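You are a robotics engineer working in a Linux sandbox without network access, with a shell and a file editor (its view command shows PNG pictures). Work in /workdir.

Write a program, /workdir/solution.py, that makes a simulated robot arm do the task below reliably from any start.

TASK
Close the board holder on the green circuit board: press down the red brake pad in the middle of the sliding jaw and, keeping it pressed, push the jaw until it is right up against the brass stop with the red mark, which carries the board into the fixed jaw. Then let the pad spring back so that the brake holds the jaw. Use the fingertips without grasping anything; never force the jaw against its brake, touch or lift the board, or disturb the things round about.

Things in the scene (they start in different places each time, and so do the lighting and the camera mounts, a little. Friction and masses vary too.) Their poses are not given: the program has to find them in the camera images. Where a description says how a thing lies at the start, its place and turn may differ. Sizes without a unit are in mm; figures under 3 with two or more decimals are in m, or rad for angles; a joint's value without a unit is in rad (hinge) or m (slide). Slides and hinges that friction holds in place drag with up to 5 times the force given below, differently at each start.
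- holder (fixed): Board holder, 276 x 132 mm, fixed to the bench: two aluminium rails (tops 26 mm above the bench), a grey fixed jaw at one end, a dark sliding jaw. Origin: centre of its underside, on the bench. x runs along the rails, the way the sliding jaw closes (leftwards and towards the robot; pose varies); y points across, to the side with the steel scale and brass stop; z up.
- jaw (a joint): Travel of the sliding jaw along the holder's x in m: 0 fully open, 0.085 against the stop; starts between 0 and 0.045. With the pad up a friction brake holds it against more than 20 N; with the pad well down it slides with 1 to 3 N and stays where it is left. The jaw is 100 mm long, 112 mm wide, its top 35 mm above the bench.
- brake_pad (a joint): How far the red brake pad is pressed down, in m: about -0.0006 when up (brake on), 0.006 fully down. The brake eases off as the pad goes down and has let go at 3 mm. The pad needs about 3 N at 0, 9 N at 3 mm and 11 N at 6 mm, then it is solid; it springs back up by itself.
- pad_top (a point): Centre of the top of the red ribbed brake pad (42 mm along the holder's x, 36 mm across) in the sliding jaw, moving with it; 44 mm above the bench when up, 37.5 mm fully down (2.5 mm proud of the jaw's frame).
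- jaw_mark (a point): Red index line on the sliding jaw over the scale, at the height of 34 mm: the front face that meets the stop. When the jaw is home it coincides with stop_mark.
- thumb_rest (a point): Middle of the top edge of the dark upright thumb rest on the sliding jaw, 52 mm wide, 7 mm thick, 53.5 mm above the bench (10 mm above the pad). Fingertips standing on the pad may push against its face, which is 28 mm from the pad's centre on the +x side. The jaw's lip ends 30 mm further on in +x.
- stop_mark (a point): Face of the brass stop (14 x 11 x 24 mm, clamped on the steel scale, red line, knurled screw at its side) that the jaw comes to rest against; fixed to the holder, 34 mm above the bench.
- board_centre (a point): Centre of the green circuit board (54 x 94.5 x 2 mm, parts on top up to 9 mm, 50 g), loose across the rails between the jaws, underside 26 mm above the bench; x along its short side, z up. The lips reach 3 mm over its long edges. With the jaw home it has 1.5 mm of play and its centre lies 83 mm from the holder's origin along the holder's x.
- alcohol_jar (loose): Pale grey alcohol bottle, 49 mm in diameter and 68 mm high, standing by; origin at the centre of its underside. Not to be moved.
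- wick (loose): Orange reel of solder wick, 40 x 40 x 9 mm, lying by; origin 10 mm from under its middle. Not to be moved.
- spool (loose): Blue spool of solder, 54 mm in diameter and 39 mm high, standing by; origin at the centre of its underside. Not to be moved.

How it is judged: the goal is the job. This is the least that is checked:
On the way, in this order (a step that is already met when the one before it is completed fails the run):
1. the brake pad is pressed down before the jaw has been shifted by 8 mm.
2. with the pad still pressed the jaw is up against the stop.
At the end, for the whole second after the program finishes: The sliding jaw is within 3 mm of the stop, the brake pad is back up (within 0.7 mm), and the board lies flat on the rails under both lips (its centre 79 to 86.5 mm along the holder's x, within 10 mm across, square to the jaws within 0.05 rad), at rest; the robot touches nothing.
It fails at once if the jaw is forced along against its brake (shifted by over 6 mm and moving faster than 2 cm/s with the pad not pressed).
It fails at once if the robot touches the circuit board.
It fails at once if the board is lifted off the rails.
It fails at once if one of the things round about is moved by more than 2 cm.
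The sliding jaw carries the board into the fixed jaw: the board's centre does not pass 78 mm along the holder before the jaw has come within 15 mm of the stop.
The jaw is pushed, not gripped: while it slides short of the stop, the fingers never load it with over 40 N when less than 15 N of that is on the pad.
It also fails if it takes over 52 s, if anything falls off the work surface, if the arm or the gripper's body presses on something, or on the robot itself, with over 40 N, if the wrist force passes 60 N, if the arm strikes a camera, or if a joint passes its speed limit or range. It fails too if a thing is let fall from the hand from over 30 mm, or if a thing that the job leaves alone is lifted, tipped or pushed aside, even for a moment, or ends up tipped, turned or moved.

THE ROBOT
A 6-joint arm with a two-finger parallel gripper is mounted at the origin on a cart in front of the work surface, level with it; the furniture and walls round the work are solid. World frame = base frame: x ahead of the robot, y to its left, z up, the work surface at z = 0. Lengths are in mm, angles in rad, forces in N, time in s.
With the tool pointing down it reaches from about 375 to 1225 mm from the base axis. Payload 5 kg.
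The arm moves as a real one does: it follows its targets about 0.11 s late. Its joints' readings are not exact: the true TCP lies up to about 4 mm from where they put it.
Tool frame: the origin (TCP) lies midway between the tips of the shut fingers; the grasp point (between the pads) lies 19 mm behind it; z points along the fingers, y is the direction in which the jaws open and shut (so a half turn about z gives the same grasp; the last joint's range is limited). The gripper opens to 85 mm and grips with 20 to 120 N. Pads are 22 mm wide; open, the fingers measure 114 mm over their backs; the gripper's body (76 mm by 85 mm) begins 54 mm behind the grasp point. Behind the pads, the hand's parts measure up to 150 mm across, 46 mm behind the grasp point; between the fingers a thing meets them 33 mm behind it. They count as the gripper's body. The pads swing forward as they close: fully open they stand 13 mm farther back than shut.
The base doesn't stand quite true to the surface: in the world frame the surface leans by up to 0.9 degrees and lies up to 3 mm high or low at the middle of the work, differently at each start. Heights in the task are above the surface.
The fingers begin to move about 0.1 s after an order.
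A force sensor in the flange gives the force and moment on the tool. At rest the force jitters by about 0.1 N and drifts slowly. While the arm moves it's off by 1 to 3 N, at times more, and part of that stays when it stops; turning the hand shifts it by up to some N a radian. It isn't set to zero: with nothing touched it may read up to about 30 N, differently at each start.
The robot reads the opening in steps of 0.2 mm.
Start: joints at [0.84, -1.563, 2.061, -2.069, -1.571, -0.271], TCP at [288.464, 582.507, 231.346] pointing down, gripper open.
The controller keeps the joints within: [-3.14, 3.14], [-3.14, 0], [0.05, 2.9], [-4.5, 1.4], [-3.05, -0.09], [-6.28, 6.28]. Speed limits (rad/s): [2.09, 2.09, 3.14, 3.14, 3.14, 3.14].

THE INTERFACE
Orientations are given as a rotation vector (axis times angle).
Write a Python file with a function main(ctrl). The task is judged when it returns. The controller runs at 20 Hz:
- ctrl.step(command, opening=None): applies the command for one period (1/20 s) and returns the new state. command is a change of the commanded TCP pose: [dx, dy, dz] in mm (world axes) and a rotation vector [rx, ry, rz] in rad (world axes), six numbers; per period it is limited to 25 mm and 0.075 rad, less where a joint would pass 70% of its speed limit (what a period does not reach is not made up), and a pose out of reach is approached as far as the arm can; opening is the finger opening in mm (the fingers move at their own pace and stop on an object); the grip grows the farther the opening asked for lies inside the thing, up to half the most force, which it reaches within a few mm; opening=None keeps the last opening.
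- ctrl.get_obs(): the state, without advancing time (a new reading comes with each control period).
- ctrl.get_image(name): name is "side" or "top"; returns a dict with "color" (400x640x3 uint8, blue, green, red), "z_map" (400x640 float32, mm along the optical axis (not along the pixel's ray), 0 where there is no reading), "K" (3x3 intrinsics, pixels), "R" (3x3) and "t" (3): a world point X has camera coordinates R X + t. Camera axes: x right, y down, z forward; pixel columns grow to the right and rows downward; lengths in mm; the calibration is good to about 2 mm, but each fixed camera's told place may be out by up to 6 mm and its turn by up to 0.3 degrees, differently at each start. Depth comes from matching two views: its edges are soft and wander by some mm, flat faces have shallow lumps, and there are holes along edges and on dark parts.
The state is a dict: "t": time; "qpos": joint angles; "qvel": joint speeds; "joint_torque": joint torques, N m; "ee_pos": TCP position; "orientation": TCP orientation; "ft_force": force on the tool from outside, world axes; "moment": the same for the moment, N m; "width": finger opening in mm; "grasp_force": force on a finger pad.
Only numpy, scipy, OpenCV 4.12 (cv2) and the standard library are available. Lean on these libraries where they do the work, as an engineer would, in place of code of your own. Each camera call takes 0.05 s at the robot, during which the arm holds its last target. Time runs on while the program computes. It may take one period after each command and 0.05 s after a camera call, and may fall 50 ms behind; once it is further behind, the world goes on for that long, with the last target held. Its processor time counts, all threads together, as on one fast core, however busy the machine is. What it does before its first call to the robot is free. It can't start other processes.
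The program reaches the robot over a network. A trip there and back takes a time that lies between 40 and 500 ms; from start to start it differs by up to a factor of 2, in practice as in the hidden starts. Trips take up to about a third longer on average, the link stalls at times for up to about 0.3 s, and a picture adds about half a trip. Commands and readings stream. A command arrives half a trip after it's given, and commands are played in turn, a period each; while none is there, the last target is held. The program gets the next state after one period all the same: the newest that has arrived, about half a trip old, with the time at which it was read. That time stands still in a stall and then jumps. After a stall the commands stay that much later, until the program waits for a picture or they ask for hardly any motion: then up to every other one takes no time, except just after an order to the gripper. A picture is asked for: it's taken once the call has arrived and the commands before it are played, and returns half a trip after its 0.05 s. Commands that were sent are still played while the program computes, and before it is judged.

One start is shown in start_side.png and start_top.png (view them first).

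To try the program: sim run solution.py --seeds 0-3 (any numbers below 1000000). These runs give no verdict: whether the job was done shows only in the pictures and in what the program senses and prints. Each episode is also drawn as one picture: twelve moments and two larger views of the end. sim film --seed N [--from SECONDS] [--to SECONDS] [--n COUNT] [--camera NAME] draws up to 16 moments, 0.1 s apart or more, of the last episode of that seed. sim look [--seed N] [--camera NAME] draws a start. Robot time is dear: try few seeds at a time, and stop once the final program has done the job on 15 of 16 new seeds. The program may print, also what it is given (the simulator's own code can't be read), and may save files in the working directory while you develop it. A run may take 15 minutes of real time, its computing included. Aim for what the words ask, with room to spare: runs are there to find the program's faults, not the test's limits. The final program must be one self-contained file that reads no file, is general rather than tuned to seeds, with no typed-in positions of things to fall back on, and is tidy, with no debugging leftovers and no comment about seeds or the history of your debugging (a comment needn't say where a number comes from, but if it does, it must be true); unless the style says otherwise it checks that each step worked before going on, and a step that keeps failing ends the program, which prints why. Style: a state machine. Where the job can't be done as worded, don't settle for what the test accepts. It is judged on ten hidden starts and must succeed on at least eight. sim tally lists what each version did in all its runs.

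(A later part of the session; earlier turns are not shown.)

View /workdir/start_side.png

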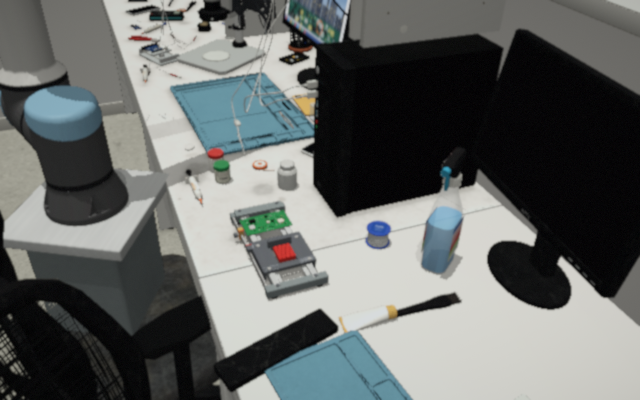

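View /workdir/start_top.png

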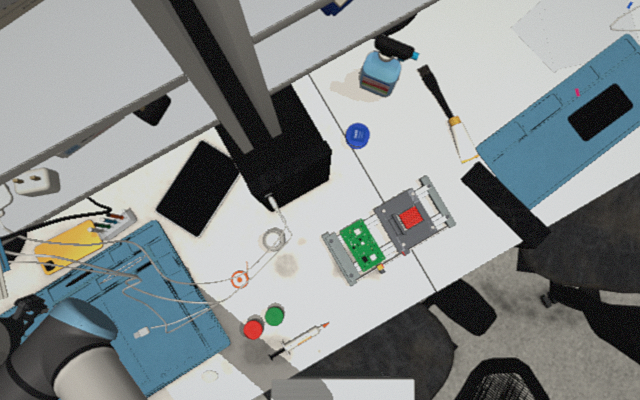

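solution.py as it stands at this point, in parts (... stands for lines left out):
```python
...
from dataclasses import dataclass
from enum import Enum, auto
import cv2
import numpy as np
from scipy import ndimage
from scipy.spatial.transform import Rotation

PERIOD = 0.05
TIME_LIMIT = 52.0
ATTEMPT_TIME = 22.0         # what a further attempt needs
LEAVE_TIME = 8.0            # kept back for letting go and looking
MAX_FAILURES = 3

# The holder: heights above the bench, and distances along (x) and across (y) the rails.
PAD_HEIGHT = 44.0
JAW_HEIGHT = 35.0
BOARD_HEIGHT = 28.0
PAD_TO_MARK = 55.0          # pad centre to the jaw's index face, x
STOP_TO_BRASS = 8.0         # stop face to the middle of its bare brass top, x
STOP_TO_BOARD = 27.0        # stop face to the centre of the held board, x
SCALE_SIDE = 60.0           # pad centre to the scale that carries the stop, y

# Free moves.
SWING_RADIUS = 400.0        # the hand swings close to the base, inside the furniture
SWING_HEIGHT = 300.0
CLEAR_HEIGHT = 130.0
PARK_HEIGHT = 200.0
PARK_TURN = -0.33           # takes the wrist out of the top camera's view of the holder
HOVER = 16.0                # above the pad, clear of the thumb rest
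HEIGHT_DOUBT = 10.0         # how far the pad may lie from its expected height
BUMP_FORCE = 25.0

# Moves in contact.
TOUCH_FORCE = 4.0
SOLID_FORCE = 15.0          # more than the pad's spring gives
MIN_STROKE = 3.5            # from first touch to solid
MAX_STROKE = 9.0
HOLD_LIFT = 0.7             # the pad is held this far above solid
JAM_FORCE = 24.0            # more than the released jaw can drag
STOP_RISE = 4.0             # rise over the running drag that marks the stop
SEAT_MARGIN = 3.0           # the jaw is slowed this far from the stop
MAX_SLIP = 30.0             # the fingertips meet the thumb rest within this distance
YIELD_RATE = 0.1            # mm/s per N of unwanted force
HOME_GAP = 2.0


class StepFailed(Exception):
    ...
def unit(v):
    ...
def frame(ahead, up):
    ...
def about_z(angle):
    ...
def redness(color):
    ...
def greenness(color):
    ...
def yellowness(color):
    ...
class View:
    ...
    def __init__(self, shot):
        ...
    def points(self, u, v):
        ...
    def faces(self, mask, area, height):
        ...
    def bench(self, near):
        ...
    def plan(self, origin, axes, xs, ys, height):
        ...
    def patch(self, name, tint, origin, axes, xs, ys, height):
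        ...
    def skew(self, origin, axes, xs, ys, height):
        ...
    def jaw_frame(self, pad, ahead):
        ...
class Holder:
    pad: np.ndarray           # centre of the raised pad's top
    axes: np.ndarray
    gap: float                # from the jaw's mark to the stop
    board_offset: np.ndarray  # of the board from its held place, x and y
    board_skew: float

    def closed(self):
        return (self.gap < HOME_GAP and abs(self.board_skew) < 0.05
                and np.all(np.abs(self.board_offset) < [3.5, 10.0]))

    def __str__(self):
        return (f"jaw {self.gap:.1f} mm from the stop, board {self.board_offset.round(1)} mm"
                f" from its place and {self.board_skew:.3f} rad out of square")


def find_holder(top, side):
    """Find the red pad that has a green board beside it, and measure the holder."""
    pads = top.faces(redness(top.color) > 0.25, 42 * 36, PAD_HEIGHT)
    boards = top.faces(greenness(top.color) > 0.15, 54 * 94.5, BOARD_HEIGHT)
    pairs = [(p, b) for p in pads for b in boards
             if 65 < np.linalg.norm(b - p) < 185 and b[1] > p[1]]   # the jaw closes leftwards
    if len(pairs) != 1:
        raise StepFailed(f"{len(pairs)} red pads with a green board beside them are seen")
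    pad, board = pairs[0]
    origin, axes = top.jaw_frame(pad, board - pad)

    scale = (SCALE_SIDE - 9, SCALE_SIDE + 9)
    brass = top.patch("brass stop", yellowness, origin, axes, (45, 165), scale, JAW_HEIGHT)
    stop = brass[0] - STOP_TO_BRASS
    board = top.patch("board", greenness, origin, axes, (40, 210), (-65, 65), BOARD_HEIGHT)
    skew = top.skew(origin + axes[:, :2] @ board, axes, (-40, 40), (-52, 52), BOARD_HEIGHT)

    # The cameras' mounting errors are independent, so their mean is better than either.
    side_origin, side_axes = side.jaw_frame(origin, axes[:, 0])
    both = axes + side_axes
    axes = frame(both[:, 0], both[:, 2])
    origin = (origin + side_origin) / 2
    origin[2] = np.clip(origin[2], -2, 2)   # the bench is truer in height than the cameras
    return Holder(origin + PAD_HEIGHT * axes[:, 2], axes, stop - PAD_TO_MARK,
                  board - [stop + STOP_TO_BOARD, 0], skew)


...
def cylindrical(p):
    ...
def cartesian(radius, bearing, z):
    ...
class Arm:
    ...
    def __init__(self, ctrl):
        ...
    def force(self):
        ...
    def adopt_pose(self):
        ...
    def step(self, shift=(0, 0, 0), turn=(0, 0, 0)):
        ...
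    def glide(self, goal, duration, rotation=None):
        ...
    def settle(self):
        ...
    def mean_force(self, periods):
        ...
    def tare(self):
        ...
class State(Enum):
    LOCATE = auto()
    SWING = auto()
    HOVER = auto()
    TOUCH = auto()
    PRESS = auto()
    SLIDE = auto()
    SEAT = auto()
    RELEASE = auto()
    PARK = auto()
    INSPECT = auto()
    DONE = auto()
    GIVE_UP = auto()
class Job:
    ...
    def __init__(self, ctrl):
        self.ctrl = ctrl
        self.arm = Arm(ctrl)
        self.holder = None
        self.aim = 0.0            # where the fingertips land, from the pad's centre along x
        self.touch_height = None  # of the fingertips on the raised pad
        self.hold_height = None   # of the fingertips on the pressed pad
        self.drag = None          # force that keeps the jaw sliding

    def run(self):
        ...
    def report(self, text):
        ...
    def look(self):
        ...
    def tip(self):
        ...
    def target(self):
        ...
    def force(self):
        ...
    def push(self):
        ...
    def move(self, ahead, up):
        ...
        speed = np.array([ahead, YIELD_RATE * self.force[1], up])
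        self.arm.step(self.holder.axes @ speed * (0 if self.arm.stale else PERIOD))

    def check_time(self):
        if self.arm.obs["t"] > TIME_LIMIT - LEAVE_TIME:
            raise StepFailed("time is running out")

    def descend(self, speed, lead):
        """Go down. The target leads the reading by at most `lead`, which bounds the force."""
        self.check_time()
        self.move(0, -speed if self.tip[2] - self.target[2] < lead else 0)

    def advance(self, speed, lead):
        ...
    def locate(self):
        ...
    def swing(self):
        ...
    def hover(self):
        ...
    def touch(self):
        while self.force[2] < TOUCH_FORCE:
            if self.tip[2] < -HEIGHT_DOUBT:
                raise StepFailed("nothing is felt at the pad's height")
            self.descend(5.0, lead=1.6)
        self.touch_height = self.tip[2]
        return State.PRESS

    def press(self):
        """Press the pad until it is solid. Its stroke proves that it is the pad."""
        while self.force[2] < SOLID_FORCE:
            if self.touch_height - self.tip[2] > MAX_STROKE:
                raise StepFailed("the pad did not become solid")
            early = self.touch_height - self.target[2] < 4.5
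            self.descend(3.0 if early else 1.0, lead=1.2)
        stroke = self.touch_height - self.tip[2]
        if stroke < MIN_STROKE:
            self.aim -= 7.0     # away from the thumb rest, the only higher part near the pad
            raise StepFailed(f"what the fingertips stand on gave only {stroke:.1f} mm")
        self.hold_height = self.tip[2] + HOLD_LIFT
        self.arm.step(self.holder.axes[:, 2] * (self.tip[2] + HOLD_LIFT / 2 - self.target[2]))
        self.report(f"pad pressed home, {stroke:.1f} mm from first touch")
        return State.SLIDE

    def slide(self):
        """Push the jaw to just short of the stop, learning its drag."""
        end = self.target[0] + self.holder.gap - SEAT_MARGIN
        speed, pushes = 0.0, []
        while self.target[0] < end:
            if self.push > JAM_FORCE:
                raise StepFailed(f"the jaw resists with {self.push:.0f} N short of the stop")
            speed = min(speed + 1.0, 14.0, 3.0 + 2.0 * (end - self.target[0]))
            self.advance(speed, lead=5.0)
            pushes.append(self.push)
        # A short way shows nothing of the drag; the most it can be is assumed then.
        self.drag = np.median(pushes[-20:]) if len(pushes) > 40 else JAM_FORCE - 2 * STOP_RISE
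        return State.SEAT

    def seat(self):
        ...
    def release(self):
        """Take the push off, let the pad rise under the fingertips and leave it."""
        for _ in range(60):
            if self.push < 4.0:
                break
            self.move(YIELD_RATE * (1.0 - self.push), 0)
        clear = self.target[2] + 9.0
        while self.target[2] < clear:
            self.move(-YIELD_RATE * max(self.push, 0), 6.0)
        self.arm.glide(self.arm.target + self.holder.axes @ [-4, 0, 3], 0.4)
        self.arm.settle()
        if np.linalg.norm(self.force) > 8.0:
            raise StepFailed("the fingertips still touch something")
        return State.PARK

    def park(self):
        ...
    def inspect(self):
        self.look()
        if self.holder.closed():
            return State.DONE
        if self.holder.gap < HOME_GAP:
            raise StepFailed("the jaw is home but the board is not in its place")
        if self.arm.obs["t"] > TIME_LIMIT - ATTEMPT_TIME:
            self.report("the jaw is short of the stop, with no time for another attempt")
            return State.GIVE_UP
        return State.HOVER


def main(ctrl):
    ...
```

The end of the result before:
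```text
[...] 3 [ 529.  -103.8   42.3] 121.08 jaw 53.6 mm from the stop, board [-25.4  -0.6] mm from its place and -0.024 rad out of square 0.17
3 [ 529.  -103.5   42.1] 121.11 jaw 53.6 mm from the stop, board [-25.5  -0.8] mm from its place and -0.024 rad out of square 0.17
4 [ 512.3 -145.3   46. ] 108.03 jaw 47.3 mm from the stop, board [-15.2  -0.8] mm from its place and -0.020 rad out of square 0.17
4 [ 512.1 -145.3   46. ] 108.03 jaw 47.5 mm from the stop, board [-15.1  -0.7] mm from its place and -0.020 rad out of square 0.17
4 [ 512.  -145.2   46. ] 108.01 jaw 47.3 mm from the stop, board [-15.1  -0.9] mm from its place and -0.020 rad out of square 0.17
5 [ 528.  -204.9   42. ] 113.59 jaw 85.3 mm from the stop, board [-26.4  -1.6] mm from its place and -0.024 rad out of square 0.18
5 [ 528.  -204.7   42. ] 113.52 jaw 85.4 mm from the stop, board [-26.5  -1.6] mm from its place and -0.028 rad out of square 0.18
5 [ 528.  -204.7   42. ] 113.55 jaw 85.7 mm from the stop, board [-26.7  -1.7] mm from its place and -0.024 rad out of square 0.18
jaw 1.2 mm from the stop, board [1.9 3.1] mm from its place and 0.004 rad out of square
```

```bash
cd /workdir; cat solution.py logtail.txt > logged.py; sim run logged.py --seeds 1-4
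cat > pl.py <<'E'
import pickle,numpy as np,cv2,glob,os,sys
fs=sorted(glob.glob('data/r_*.pkl'),key=os.path.getmtime)[-4:];rows=[]
for f in fs:
    d=pickle.load(open(f,'rb'));L=d['L'];im=np.full((300,1300,3),255,'u1')
    X=(L[:,0]-8)*45
    for v in range(-10,35,5):cv2.line(im,(0,220-v*6),(1300,220-v*6),(220,)*3);cv2.putText(im,str(v),(0,220-v*6),0,.4,0)
    for t in range(10,38,2):cv2.putText(im,str(t),((t-8)*45,295),0,.4,0)
    for y,c in((-L[:,7],(0,0,255)),(L[:,8],(0,160,0)),(L[:,9],(255,0,0)),(d['th']-L[:,6],(0,0,0)),(L[:,4]/3,(200,0,200))):
        cv2.polylines(im,[np.c_[X,220-y*6].astype(np.int32)],False,c)
    cv2.putText(im,f,(50,15),0,.5,0)
    rows.append(np.hstack([im,cv2.resize(d['I'][-2]['color'][150:300,290:500],None,fx=2,fy=2)]))
cv2.imwrite('p.png',np.vstack(rows))
E
python3 pl.py
```

View /workdir/p.png

```text
seed 1: ran (51.97 s, 0.36 s of it while the program computed)
  peaks (forces smoothed over 0.04 s; joint_speed as a share of its limit): {'wrist_N': 26.73, 'joint_speed': 0.5}
  printed:
      0.0 s  jaw 62.6 mm from the stop, board [-21.2  -0.4] mm from its place and 0.000 rad out of square
     13.1 s  pad pressed home, 5.3 mm from first touch
     20.9 s  stop felt after 61.3 mm: 11.4 N against a drag of 5.6 N
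     27.1 s  jaw 2.3 mm from the stop, board [ 2.5 -0.5] mm from its place and 0.008 rad out of square
     36.8 s  pad pressed home, 5.4 mm from first touch
     43.2 s  stop felt after 11.4 mm: 25.5 N against a drag of 16.0 N
     49.8 s  jaw 2.4 mm from the stop, board [ 2.8 -0.7] mm from its place and 0.004 rad out of square
     49.8 s  the jaw is short of the stop, with no time for another attempt
     49.8 s  giving up
    /workdir/data/r_38512.pkl 2.7547993383098928 -1.8981153641360102
seed 2: ran (30.0 s, 0.24 s of it while the program computed)
  peaks (forces smoothed over 0.04 s; joint_speed as a share of its limit): {'wrist_N': 19.95, 'joint_speed': 0.5}
  printed:
      0.0 s  jaw 74.0 mm from the stop, board [-15.4   1.9] mm from its place and -0.024 rad out of square
     13.7 s  pad pressed home, 5.3 mm from first touch
     22.1 s  stop felt after 73.5 mm: 12.1 N against a drag of 5.5 N
     27.9 s  jaw 2.0 mm from the stop, board [2.4 1.4] mm from its place and 0.004 rad out of square
     27.9 s  the holder is closed
    /workdir/data/r_49711.pkl -2.244564699395233 -6.894224006603444
seed 3: ran (27.87 s, 0.27 s of it while the program computed)
  peaks (forces smoothed over 0.04 s; joint_speed as a share of its limit): {'wrist_N': 19.48, 'joint_speed': 0.5}
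  printed:
      0.0 s  jaw 53.6 mm from the stop, board [-25.3  -0.5] mm from its place and -0.028 rad out of square
     13.7 s  pad pressed home, 5.2 mm from first touch
     20.0 s  stop felt after 52.5 mm: 10.0 N against a drag of 2.6 N
     25.8 s  jaw 1.7 mm from the stop, board [3.2 0.5] mm from its place and 0.012 rad out of square
     25.8 s  the holder is closed
    /workdir/data/r_39798.pkl -1.0355738942347623 -5.572671337014749
seed 4: ran (28.66 s, 0.25 s of it while the program computed)
  peaks (forces smoothed over 0.04 s; joint_speed as a share of its limit): {'wrist_N': 20.5, 'joint_speed': 0.49}
  printed:
      0.0 s  jaw 47.3 mm from the stop, board [-15.2  -0.8] mm from its place and -0.020 rad out of square
     14.3 s  pad pressed home, 5.3 mm from first touch
     20.6 s  stop felt after 46.6 mm: 10.6 N against a drag of 3.0 N
     26.4 s  jaw 2.0 mm from the stop, board [ 2.6 -0.6] mm from its place and 0.000 rad out of square
     26.4 s  the holder is closed
    /workdir/data/r_42042.pkl 1.7872876769420145 -2.8551168835901874
seed 1 drawn, picture: /workdir/pics/film_11_1.png
seed 2 drawn, picture: /workdir/pics/film_11_2.png
seed 3 drawn, picture: /workdir/pics/film_11_3.png
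seed 4 drawn, picture: /workdir/pics/film_11_4.png
4 run
```

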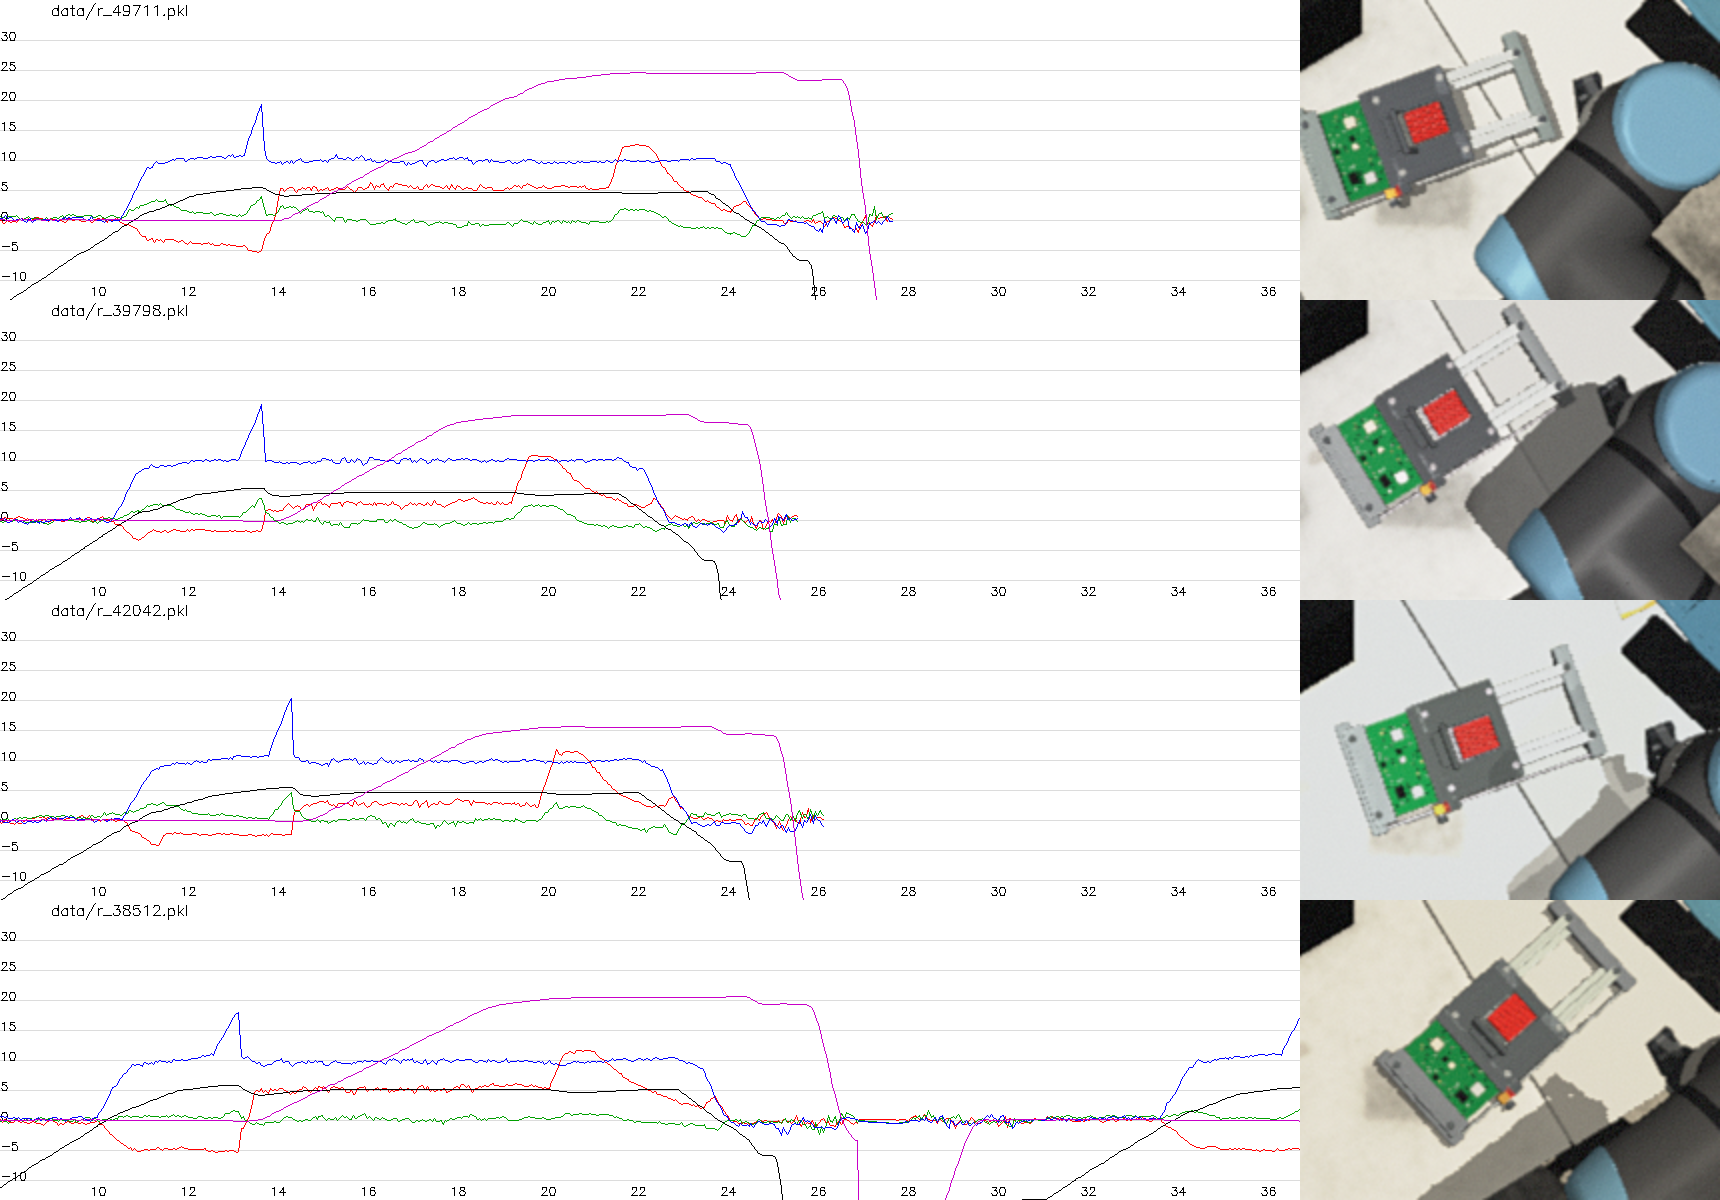

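```bash
cd /workdir; python3 - <<'E'
s=open('solution.py').read()
def r(a,b):
    global s
    assert s.count(a)==1,a
    s=s.replace(a,b)
r('ATTEMPT_TIME = 22.0 ','ATTEMPT_TIME = 23.5 ')
r('LEAVE_TIME = 8.0  ','LEAVE_TIME = 10.5 ')
r(s[s.index('PAD_TO_MARK = '):s.index('SCALE_SIDE = ')],
'''PAD_TO_BRASS = 65.0         # pad centre to the middle of the stop's bare brass when home, x
BRASS_TO_BOARD = 21.5       # from there to the centre of the held board, x
''')
r("    stop = brass[0] - STOP_TO_BRASS\n","")
r("stop - PAD_TO_MARK,","brass[0] - PAD_TO_BRASS,")
r("[stop + STOP_TO_BOARD, 0]","[brass[0] + BRASS_TO_BOARD, 0]")
r("SEAT_MARGIN = 3.0 ","SEAT_MARGIN = 2.0 ")
r("self.aim = 0.0 ","self.aim = -2.0")
r("        self.drag = None          # force that keeps the jaw sliding\n",
"        self.drag = MAX_DRAG      # force that keeps the jaw sliding\n        self.pad_rose = False\n")
r("JAM_FORCE = 24.0            # more than the released jaw can drag\n","MAX_DRAG = 16.0             # of the released jaw with the board\nJAM_FORCE = 24.0\n")
r(s[s.index("        # A short way shows"):s.index("        return State.SEAT")],
"        if len(pushes) > 40:    # a shorter way shows nothing of the drag\n            self.drag = np.median(pushes[-20:])\n")
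r("(self.tip[2] + HOLD_LIFT / 2 - self.target[2])","(self.tip[2] - self.target[2])")
r('''        while self.target[2] < clear:
            self.move(-YIELD_RATE * max(self.push, 0), 6.0)
''','''        self.pad_rose = False
        while self.target[2] < clear:
            self.move(-YIELD_RATE * max(self.push, 0), 6.0)
            # A pad that springs back still bears on the fingertips near its top.
            if self.tip[2] > self.touch_height - 1.5 and self.force[2] > TOUCH_FORCE / 2:
                self.pad_rose = True
''')
r("self.touch_height = None ","self.touch_height = 0.0  ")
r("if self.holder.closed():","if self.holder.closed() and self.pad_rose:")
r("if self.holder.gap < HOME_GAP:","if self.holder.gap < HOME_GAP and self.pad_rose:")
r('''        if self.arm.obs["t"] > TIME_LIMIT - ATTEMPT_TIME:
            self.report("the jaw is short of the stop, with no time for another attempt")
''','''        self.report("the jaw is not home" if self.pad_rose else "the pad was not felt to rise")
        if self.arm.obs["t"] > TIME_LIMIT - ATTEMPT_TIME:
            self.report("there is no time for another attempt")
''')
open('solution.py','w').write(s)
import pickle,numpy as np
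np.set_printoptions(suppress=True,precision=1,linewidth=200)
L=pickle.load(open('data/r_38512.pkl','rb'))['L'];print(L[(L[:,0]>42)&(L[:,0]<48)][::4])
E
cat solution.py logtail.txt > logged.py; sim run logged.py --seeds 5-8; python3 pl.py
```

View /workdir/p.png

```text
[[ 42.   12.9   0.4  -3.2  10.    0.1  -1.9 -10.4   0.   10.3]
 [ 42.2  13.4   0.4  -3.2  10.5   0.1  -1.9 -10.7   0.5  10.1]
 [ 42.4  13.9   0.4  -3.2  11.    0.1  -1.9 -10.8   0.4  10.1]
 [ 42.6  14.3   0.4  -3.2  11.3   0.1  -1.8 -15.7  -0.1   5.1]
 [ 42.8  14.4   0.4  -3.3  11.4   0.1  -1.7 -23.3  -0.8  -3.2]
 [ 43.   14.4   0.4  -3.3  11.4   0.1  -1.7 -26.4  -1.1  -6.8]
 [ 43.2  14.2   0.4  -3.3  11.4   0.1  -1.7 -26.1  -1.1  -6.5]
 [ 43.4  13.7   0.4  -3.3  11.4   0.1  -1.7 -26.   -1.   -6.4]
 [ 43.6  13.3   0.4  -3.3  11.3   0.1  -1.7 -19.7   0.6   1.7]
 [ 43.8  13.    0.4  -3.3  11.2   0.1  -1.8 -10.9   2.1  11.9]
 [ 44.   12.8   0.4  -3.3  11.1   0.1  -2.   -8.6   1.5  11.7]
 [ 44.2  12.7   0.5  -3.3  11.1   0.1  -2.1  -7.7   0.6  11.1]
 [ 44.4  12.5   0.5  -3.3  11.1   0.1  -2.2  -7.   -0.1  10.6]
 [ 44.6  12.4   0.5  -3.3  11.1   0.2  -2.2  -6.2  -0.5  10. ]
 [ 44.8  12.3   0.5  -3.3  11.    0.2  -2.3  -5.6  -0.5   9.8]
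 [ 45.   12.2   0.5  -3.3  11.    0.2  -2.3  -5.   -0.7   9.8]
 [ 45.2  12.2   0.4  -3.3  11.    0.2  -2.4  -4.1  -0.4   9.9]
 [ 45.4  12.1   0.4  -2.7  11.    0.2  -2.4  -3.9  -0.5  10. ]
 [ 45.6  12.    0.4  -1.5  11.    0.2  -2.4  -3.8  -0.3   9.7]
 [ 45.8  11.9   0.4  -0.3  11.    0.2  -1.5  -3.3  -0.4   9.3]
 [ 46.   11.9   0.4   0.9  11.    0.2  -0.2  -2.5  -0.3   9.1]
 [ 46.2  11.8   0.4   2.1  11.    0.2   0.9  -2.1  -0.4   8.6]
 [ 46.4  11.8   0.4   3.3  11.    0.2   2.1  -3.2  -1.    5.5]
 [ 46.6  11.7   0.4   4.5  11.1   0.2   3.2  -7.1  -1.1  -2.5]
 [ 46.8  11.5   0.3   5.7  11.1   0.3   4.1 -11.2  -1.4 -11. ]
 [ 47.   10.2   0.3   7.   11.1   0.4   5.3  -9.2   0.1  -9.5]
 [ 47.2   7.6   0.3   8.9  10.9   0.4   6.2  -2.8   0.7  -3.1]
 [ 47.4   7.5   0.3   9.    8.9   0.3   8.   -0.3   0.7   0.1]
 [ 47.6   7.5   0.3  10.    7.5   0.3   9.   -0.5   0.4  -0.3]
 [ 47.8   7.5   0.6  31.4   7.5   0.3   9.   -0.3   0.2  -0.1]]
seed 5: ran (31.5 s, 0.27 s of it while the program computed)
  peaks (forces smoothed over 0.04 s; joint_speed as a share of its limit): {'wrist_N': 18.86, 'joint_speed': 0.5}
  printed:
      0.0 s  jaw 83.3 mm from the stop, board [-28.9  -1.6] mm from its place and -0.024 rad out of square
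     14.0 s  pad pressed home, 5.6 mm from first touch
     23.4 s  stop felt after 83.8 mm: 11.6 N against a drag of 6.0 N
     29.4 s  jaw 0.3 mm from the stop, board [-0.2 -1.1] mm from its place and 0.008 rad out of square
     29.4 s  the holder is closed
    /workdir/data/r_41140.pkl -1.3886729607667991 -6.297136037053156
seed 6: ran (28.87 s, 0.25 s of it while the program computed)
  peaks (forces smoothed over 0.04 s; joint_speed as a share of its limit): {'wrist_N': 19.56, 'joint_speed': 0.5}
  printed:
      0.0 s  jaw 54.5 mm from the stop, board [-10.5   0.9] mm from its place and -0.012 rad out of square
     13.6 s  pad pressed home, 5.3 mm from first touch
     20.9 s  stop felt after 55.2 mm: 10.5 N against a drag of 5.6 N
     26.8 s  jaw 0.1 mm from the stop, board [-0.1  0.9] mm from its place and -0.004 rad out of square
     26.8 s  the holder is closed
    /workdir/data/r_11271.pkl -0.27589833389181234 -4.867466901819996
seed 7: ran (27.51 s, 0.27 s of it while the program computed)
  peaks (forces smoothed over 0.04 s; joint_speed as a share of its limit): {'wrist_N': 19.45, 'joint_speed': 0.49}
  printed:
      0.0 s  jaw 49.1 mm from the stop, board [-23.7   2.1] mm from its place and 0.020 rad out of square
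     13.5 s  pad pressed home, 5.3 mm from first touch
     19.8 s  stop felt after 49.8 mm: 10.8 N against a drag of 5.0 N
     25.6 s  jaw -0.5 mm from the stop, board [0.5 2.4] mm from its place and 0.012 rad out of square
     25.6 s  the holder is closed
    /workdir/data/r_17538.pkl -0.37474558103398825 -4.941739613708552
seed 8: ran (30.76 s, 0.25 s of it while the program computed)
  peaks (forces smoothed over 0.04 s; joint_speed as a share of its limit): {'wrist_N': 18.14, 'joint_speed': 0.5}
  printed:
      0.0 s  jaw 80.2 mm from the stop, board [-12.4  -0.7] mm from its place and -0.008 rad out of square
     13.7 s  pad pressed home, 5.5 mm from first touch
     22.7 s  stop felt after 81.0 mm: 10.7 N against a drag of 4.2 N
     28.8 s  jaw 0.3 mm from the stop, board [ 0.6 -1. ] mm from its place and 0.004 rad out of square
     28.8 s  the holder is closed
    /workdir/data/r_37891.pkl -0.17497278432174282 -5.002106833903714
seed 5 drawn, picture: /workdir/pics/film_15_5.png
seed 6 drawn, picture: /workdir/pics/film_15_6.png
seed 7 drawn, picture: /workdir/pics/film_15_7.png
seed 8 drawn, picture: /workdir/pics/film_15_8.png
4 run
```

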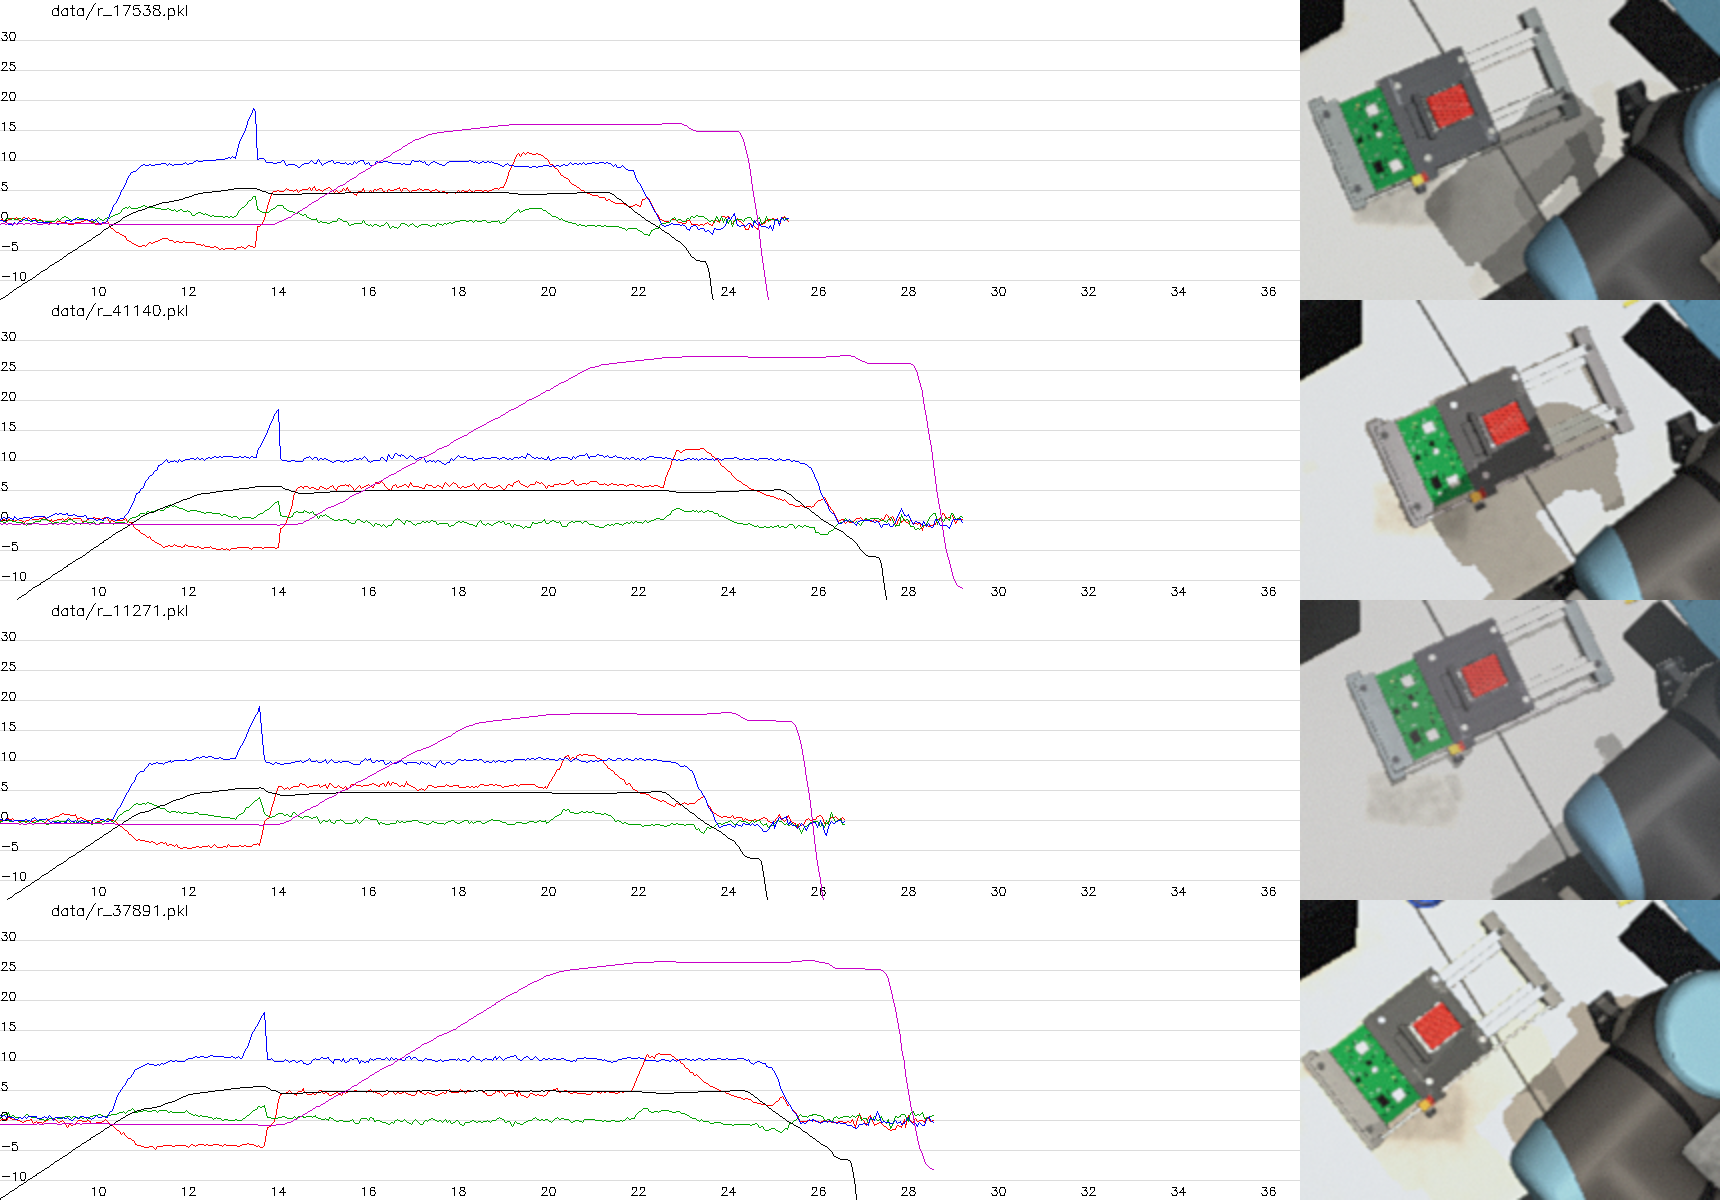

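```bash
cd /workdir; python3 - <<'E'
s=open('solution.py').read()
a="            self.move(-YIELD_RATE * max(self.push, 0), 6.0)\n"
assert a in s
s=s.replace(a,'''            # Once the brake holds, ease back so as not to rub up the thumb rest.
            braked = self.target[2] > self.touch_height - 1.5
            self.move(-2.5 if braked else -YIELD_RATE * max(self.push, 0), 6.0)
''')
open('solution.py','w').write(s)
from solution import *
import pickle,glob
for f in glob.glob('data/r_*'):
    I=pickle.load(open(f,'rb'))['I'];T,S=View(I[0]),View(I[1]);h=find_holder(T,S)
    o,ax=T.jaw_frame(h.pad,h.axes[:,0]);im=T.plan(o,ax,(-20,200),(-70,70),35)
    g=greenness(im);r=redness(im);y=cv2.GaussianBlur(yellowness(im),(0,0),1)[121:139,65:185]
    v,u=np.mgrid[:400,:640].reshape(2,-1);P=S.points(u,v);P=P[(P[:,2]>100)&(P[:,0]>400)]
    e=h.pad+h.axes[:,0]*h.gap
    print(f,'green %.2f red %.2f brass %.2f/%.2f'%(np.median(g[g>.1]),np.median(r[r>.15]),y.max(),np.median(y)),'clear',np.sort(np.linalg.norm((P-e)[:,:2],axis=1))[10].round())
E
sed 's/self.aim = -2.0/self.aim = 19.0/; s/^STOP_RISE = 4.0/STOP_RISE = 10.0/' solution.py | cat - logtail.txt > badaim.py; sim run badaim.py --seeds 0; python3 pl.py
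```

View /workdir/p.png

```text
data/r_11271.pkl green 0.34 red 0.53 brass 0.41/0.01 clear 151.0
data/r_37891.pkl green 0.46 red 0.63 brass 0.55/0.04 clear 128.0
data/r_38512.pkl green 0.43 red 0.70 brass 0.39/0.07 clear 203.0
data/r_39798.pkl green 0.41 red 0.64 brass 0.42/0.03 clear 123.0
data/r_41140.pkl green 0.45 red 0.63 brass 0.52/0.00 clear 183.0
data/r_42042.pkl green 0.44 red 0.64 brass 0.53/0.02 clear 157.0
data/r_17538.pkl green 0.42 red 0.63 brass 0.51/0.03 clear 141.0
data/r_49711.pkl green 0.42 red 0.67 brass 0.46/0.05 clear 123.0
seed 0: ran (32.97 s, 0.39 s of it while the program computed)
  peaks (forces smoothed over 0.04 s; joint_speed as a share of its limit): {'wrist_N': 52.23, 'joint_speed': 0.5}
  printed:
      0.0 s  jaw 60.2 mm from the stop, board [-14.    2.6] mm from its place and 0.012 rad out of square
      8.7 s  PRESS failed: what the fingertips stand on gave only 0.1 mm
     13.1 s  jaw 60.1 mm from the stop, board [-13.9   2.6] mm from its place and 0.012 rad out of square
     13.1 s  the jaw is not home
     26.2 s  PRESS failed: the pad did not become solid
     31.0 s  jaw 60.2 mm from the stop, board [-14.1   2.3] mm from its place and 0.008 rad out of square
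     31.0 s  the pad was not felt to rise
     31.0 s  there is no time for another attempt
     31.0 s  giving up
    /workdir/data/r_44832.pkl 7.7587565305248285 None
seed 0 drawn, picture: /workdir/pics/film_16_0.png
1 run
```

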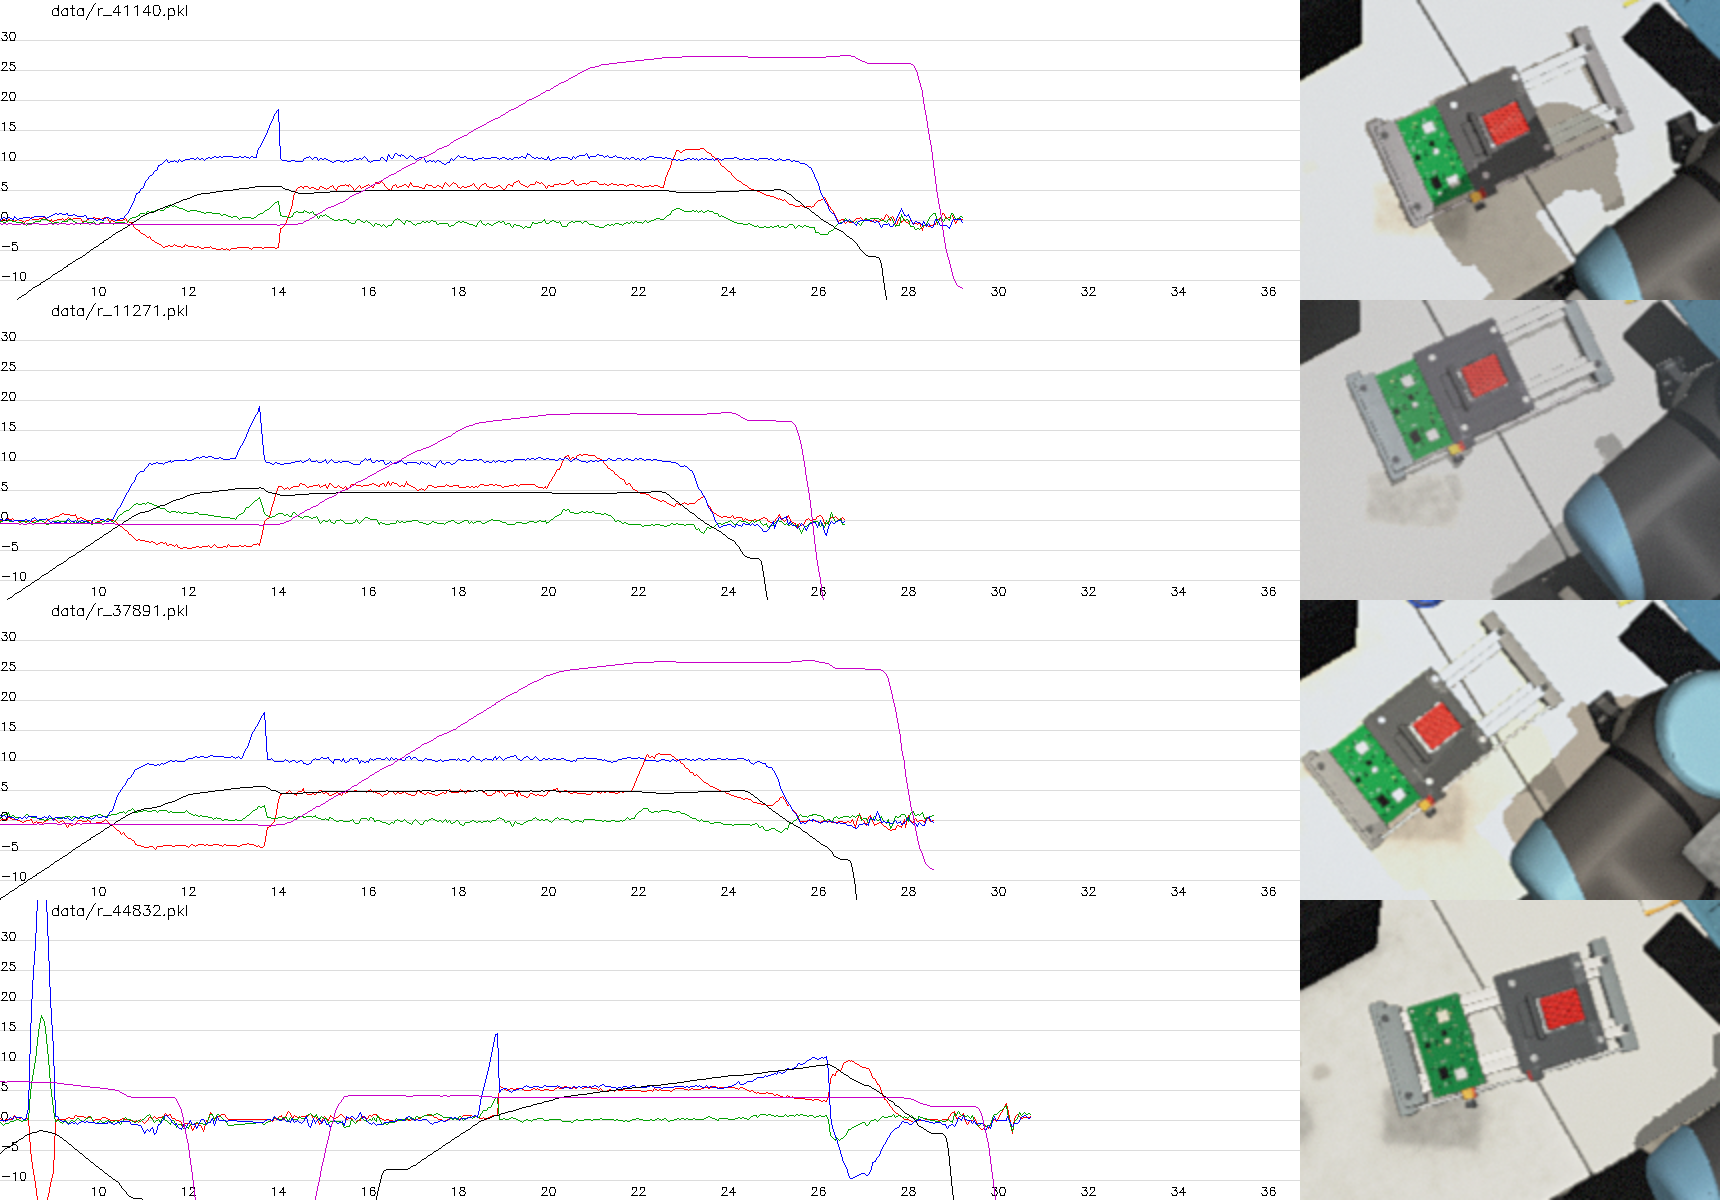

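```bash
cd /workdir; python3 - <<'E'
s=open('solution.py').read()
def r(a,b):
    global s
    assert s.count(a)==1,a
    s=s.replace(a,b)
r("self.descend(5.0, lead=1.6)","self.descend(3.5)")
r("self.descend(3.0 if early else 1.0, lead=1.2)","self.descend(3.0 if early else 1.0)")
r("def descend(self, speed, lead):","def descend(self, speed, lead=1.2):")
r("self.aim = -2.0","self.aim = -4.0")
r("ATTEMPT_TIME = 23.5","ATTEMPT_TIME = 22.0")
r(s[s.index("        while self.force[2] < SOLID_FORCE:"):s.index("        self.hold_height = self.tip[2] + HOLD_LIFT")],
'''        while self.force[2] < SOLID_FORCE and self.touch_height - self.tip[2] < MAX_STROKE:
            early = self.touch_height - self.target[2] < 4.5
            self.descend(3.0 if early else 1.0)
        stroke = self.touch_height - self.tip[2]
        if not MIN_STROKE < stroke < MAX_STROKE:
            self.aim -= 10.0    # away from the thumb rest, the only higher part near the pad
            raise StepFailed(f"a stroke of {stroke:.1f} mm is not the pad's")
''')
r("MAX_STROKE = 9.0","MAX_STROKE = 8.0")
r('''        if self.holder.closed() and self.pad_rose:
            return State.DONE
        if self.holder.gap < HOME_GAP and self.pad_rose:
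            raise StepFailed("the jaw is home but the board is not in its place")
        self.report("the jaw is not home" if self.pad_rose else "the pad was not felt to rise")
''','''        home = self.holder.gap < HOME_GAP
        if home and self.pad_rose:
            if not self.holder.board_in_place():
                raise StepFailed("the jaw is home but the board is not in its place")
            return State.DONE
        self.report("the pad was not felt to rise" if home else "the jaw is not home")
''')
r('''    def closed(self):
        return (self.gap < HOME_GAP and abs(self.board_skew) < 0.05
                and np.all(np.abs(self.board_offset) < [3.5, 10.0]))
''','''    def board_in_place(self):
        return abs(self.board_skew) < 0.05 and np.all(np.abs(self.board_offset) < [3.5, 10.0])
''')
r("self.aim = -4.0            #","self.aim = -4.0           #") if "self.aim = -4.0            #" in s else None
open('solution.py','w').write(s)
E
sed 's/self.aim = -4.0/self.aim = 19.0/; s/^STOP_RISE = 4.0/STOP_RISE = 10.0/' solution.py | cat - logtail.txt > badaim.py; sim run badaim.py --seeds 0; python3 pl.py
```

View /workdir/p.png

```text
seed 0: ran (42.87 s, 0.36 s of it while the program computed)
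  peaks (forces smoothed over 0.04 s; joint_speed as a share of its limit): {'wrist_N': 38.5, 'joint_speed': 0.5}
  printed:
      0.0 s  jaw 60.2 mm from the stop, board [-14.    2.6] mm from its place and 0.012 rad out of square
      9.2 s  PRESS failed: a stroke of 0.1 mm is not the pad's
     13.5 s  jaw 60.5 mm from the stop, board [-14.1   2.6] mm from its place and 0.008 rad out of square
     13.5 s  the jaw is not home
     25.7 s  pad pressed home, 5.4 mm from first touch
     34.7 s  stop felt after 63.1 mm: 22.4 N against a drag of 5.6 N
     40.8 s  jaw 0.1 mm from the stop, board [-0.1  2.8] mm from its place and 0.008 rad out of square
     40.8 s  the holder is closed
    /workdir/data/r_44832.pkl -0.7822583509622248 -5.465161641179449
seed 0 drawn, picture: /workdir/pics/film_17_0.png
1 run
```

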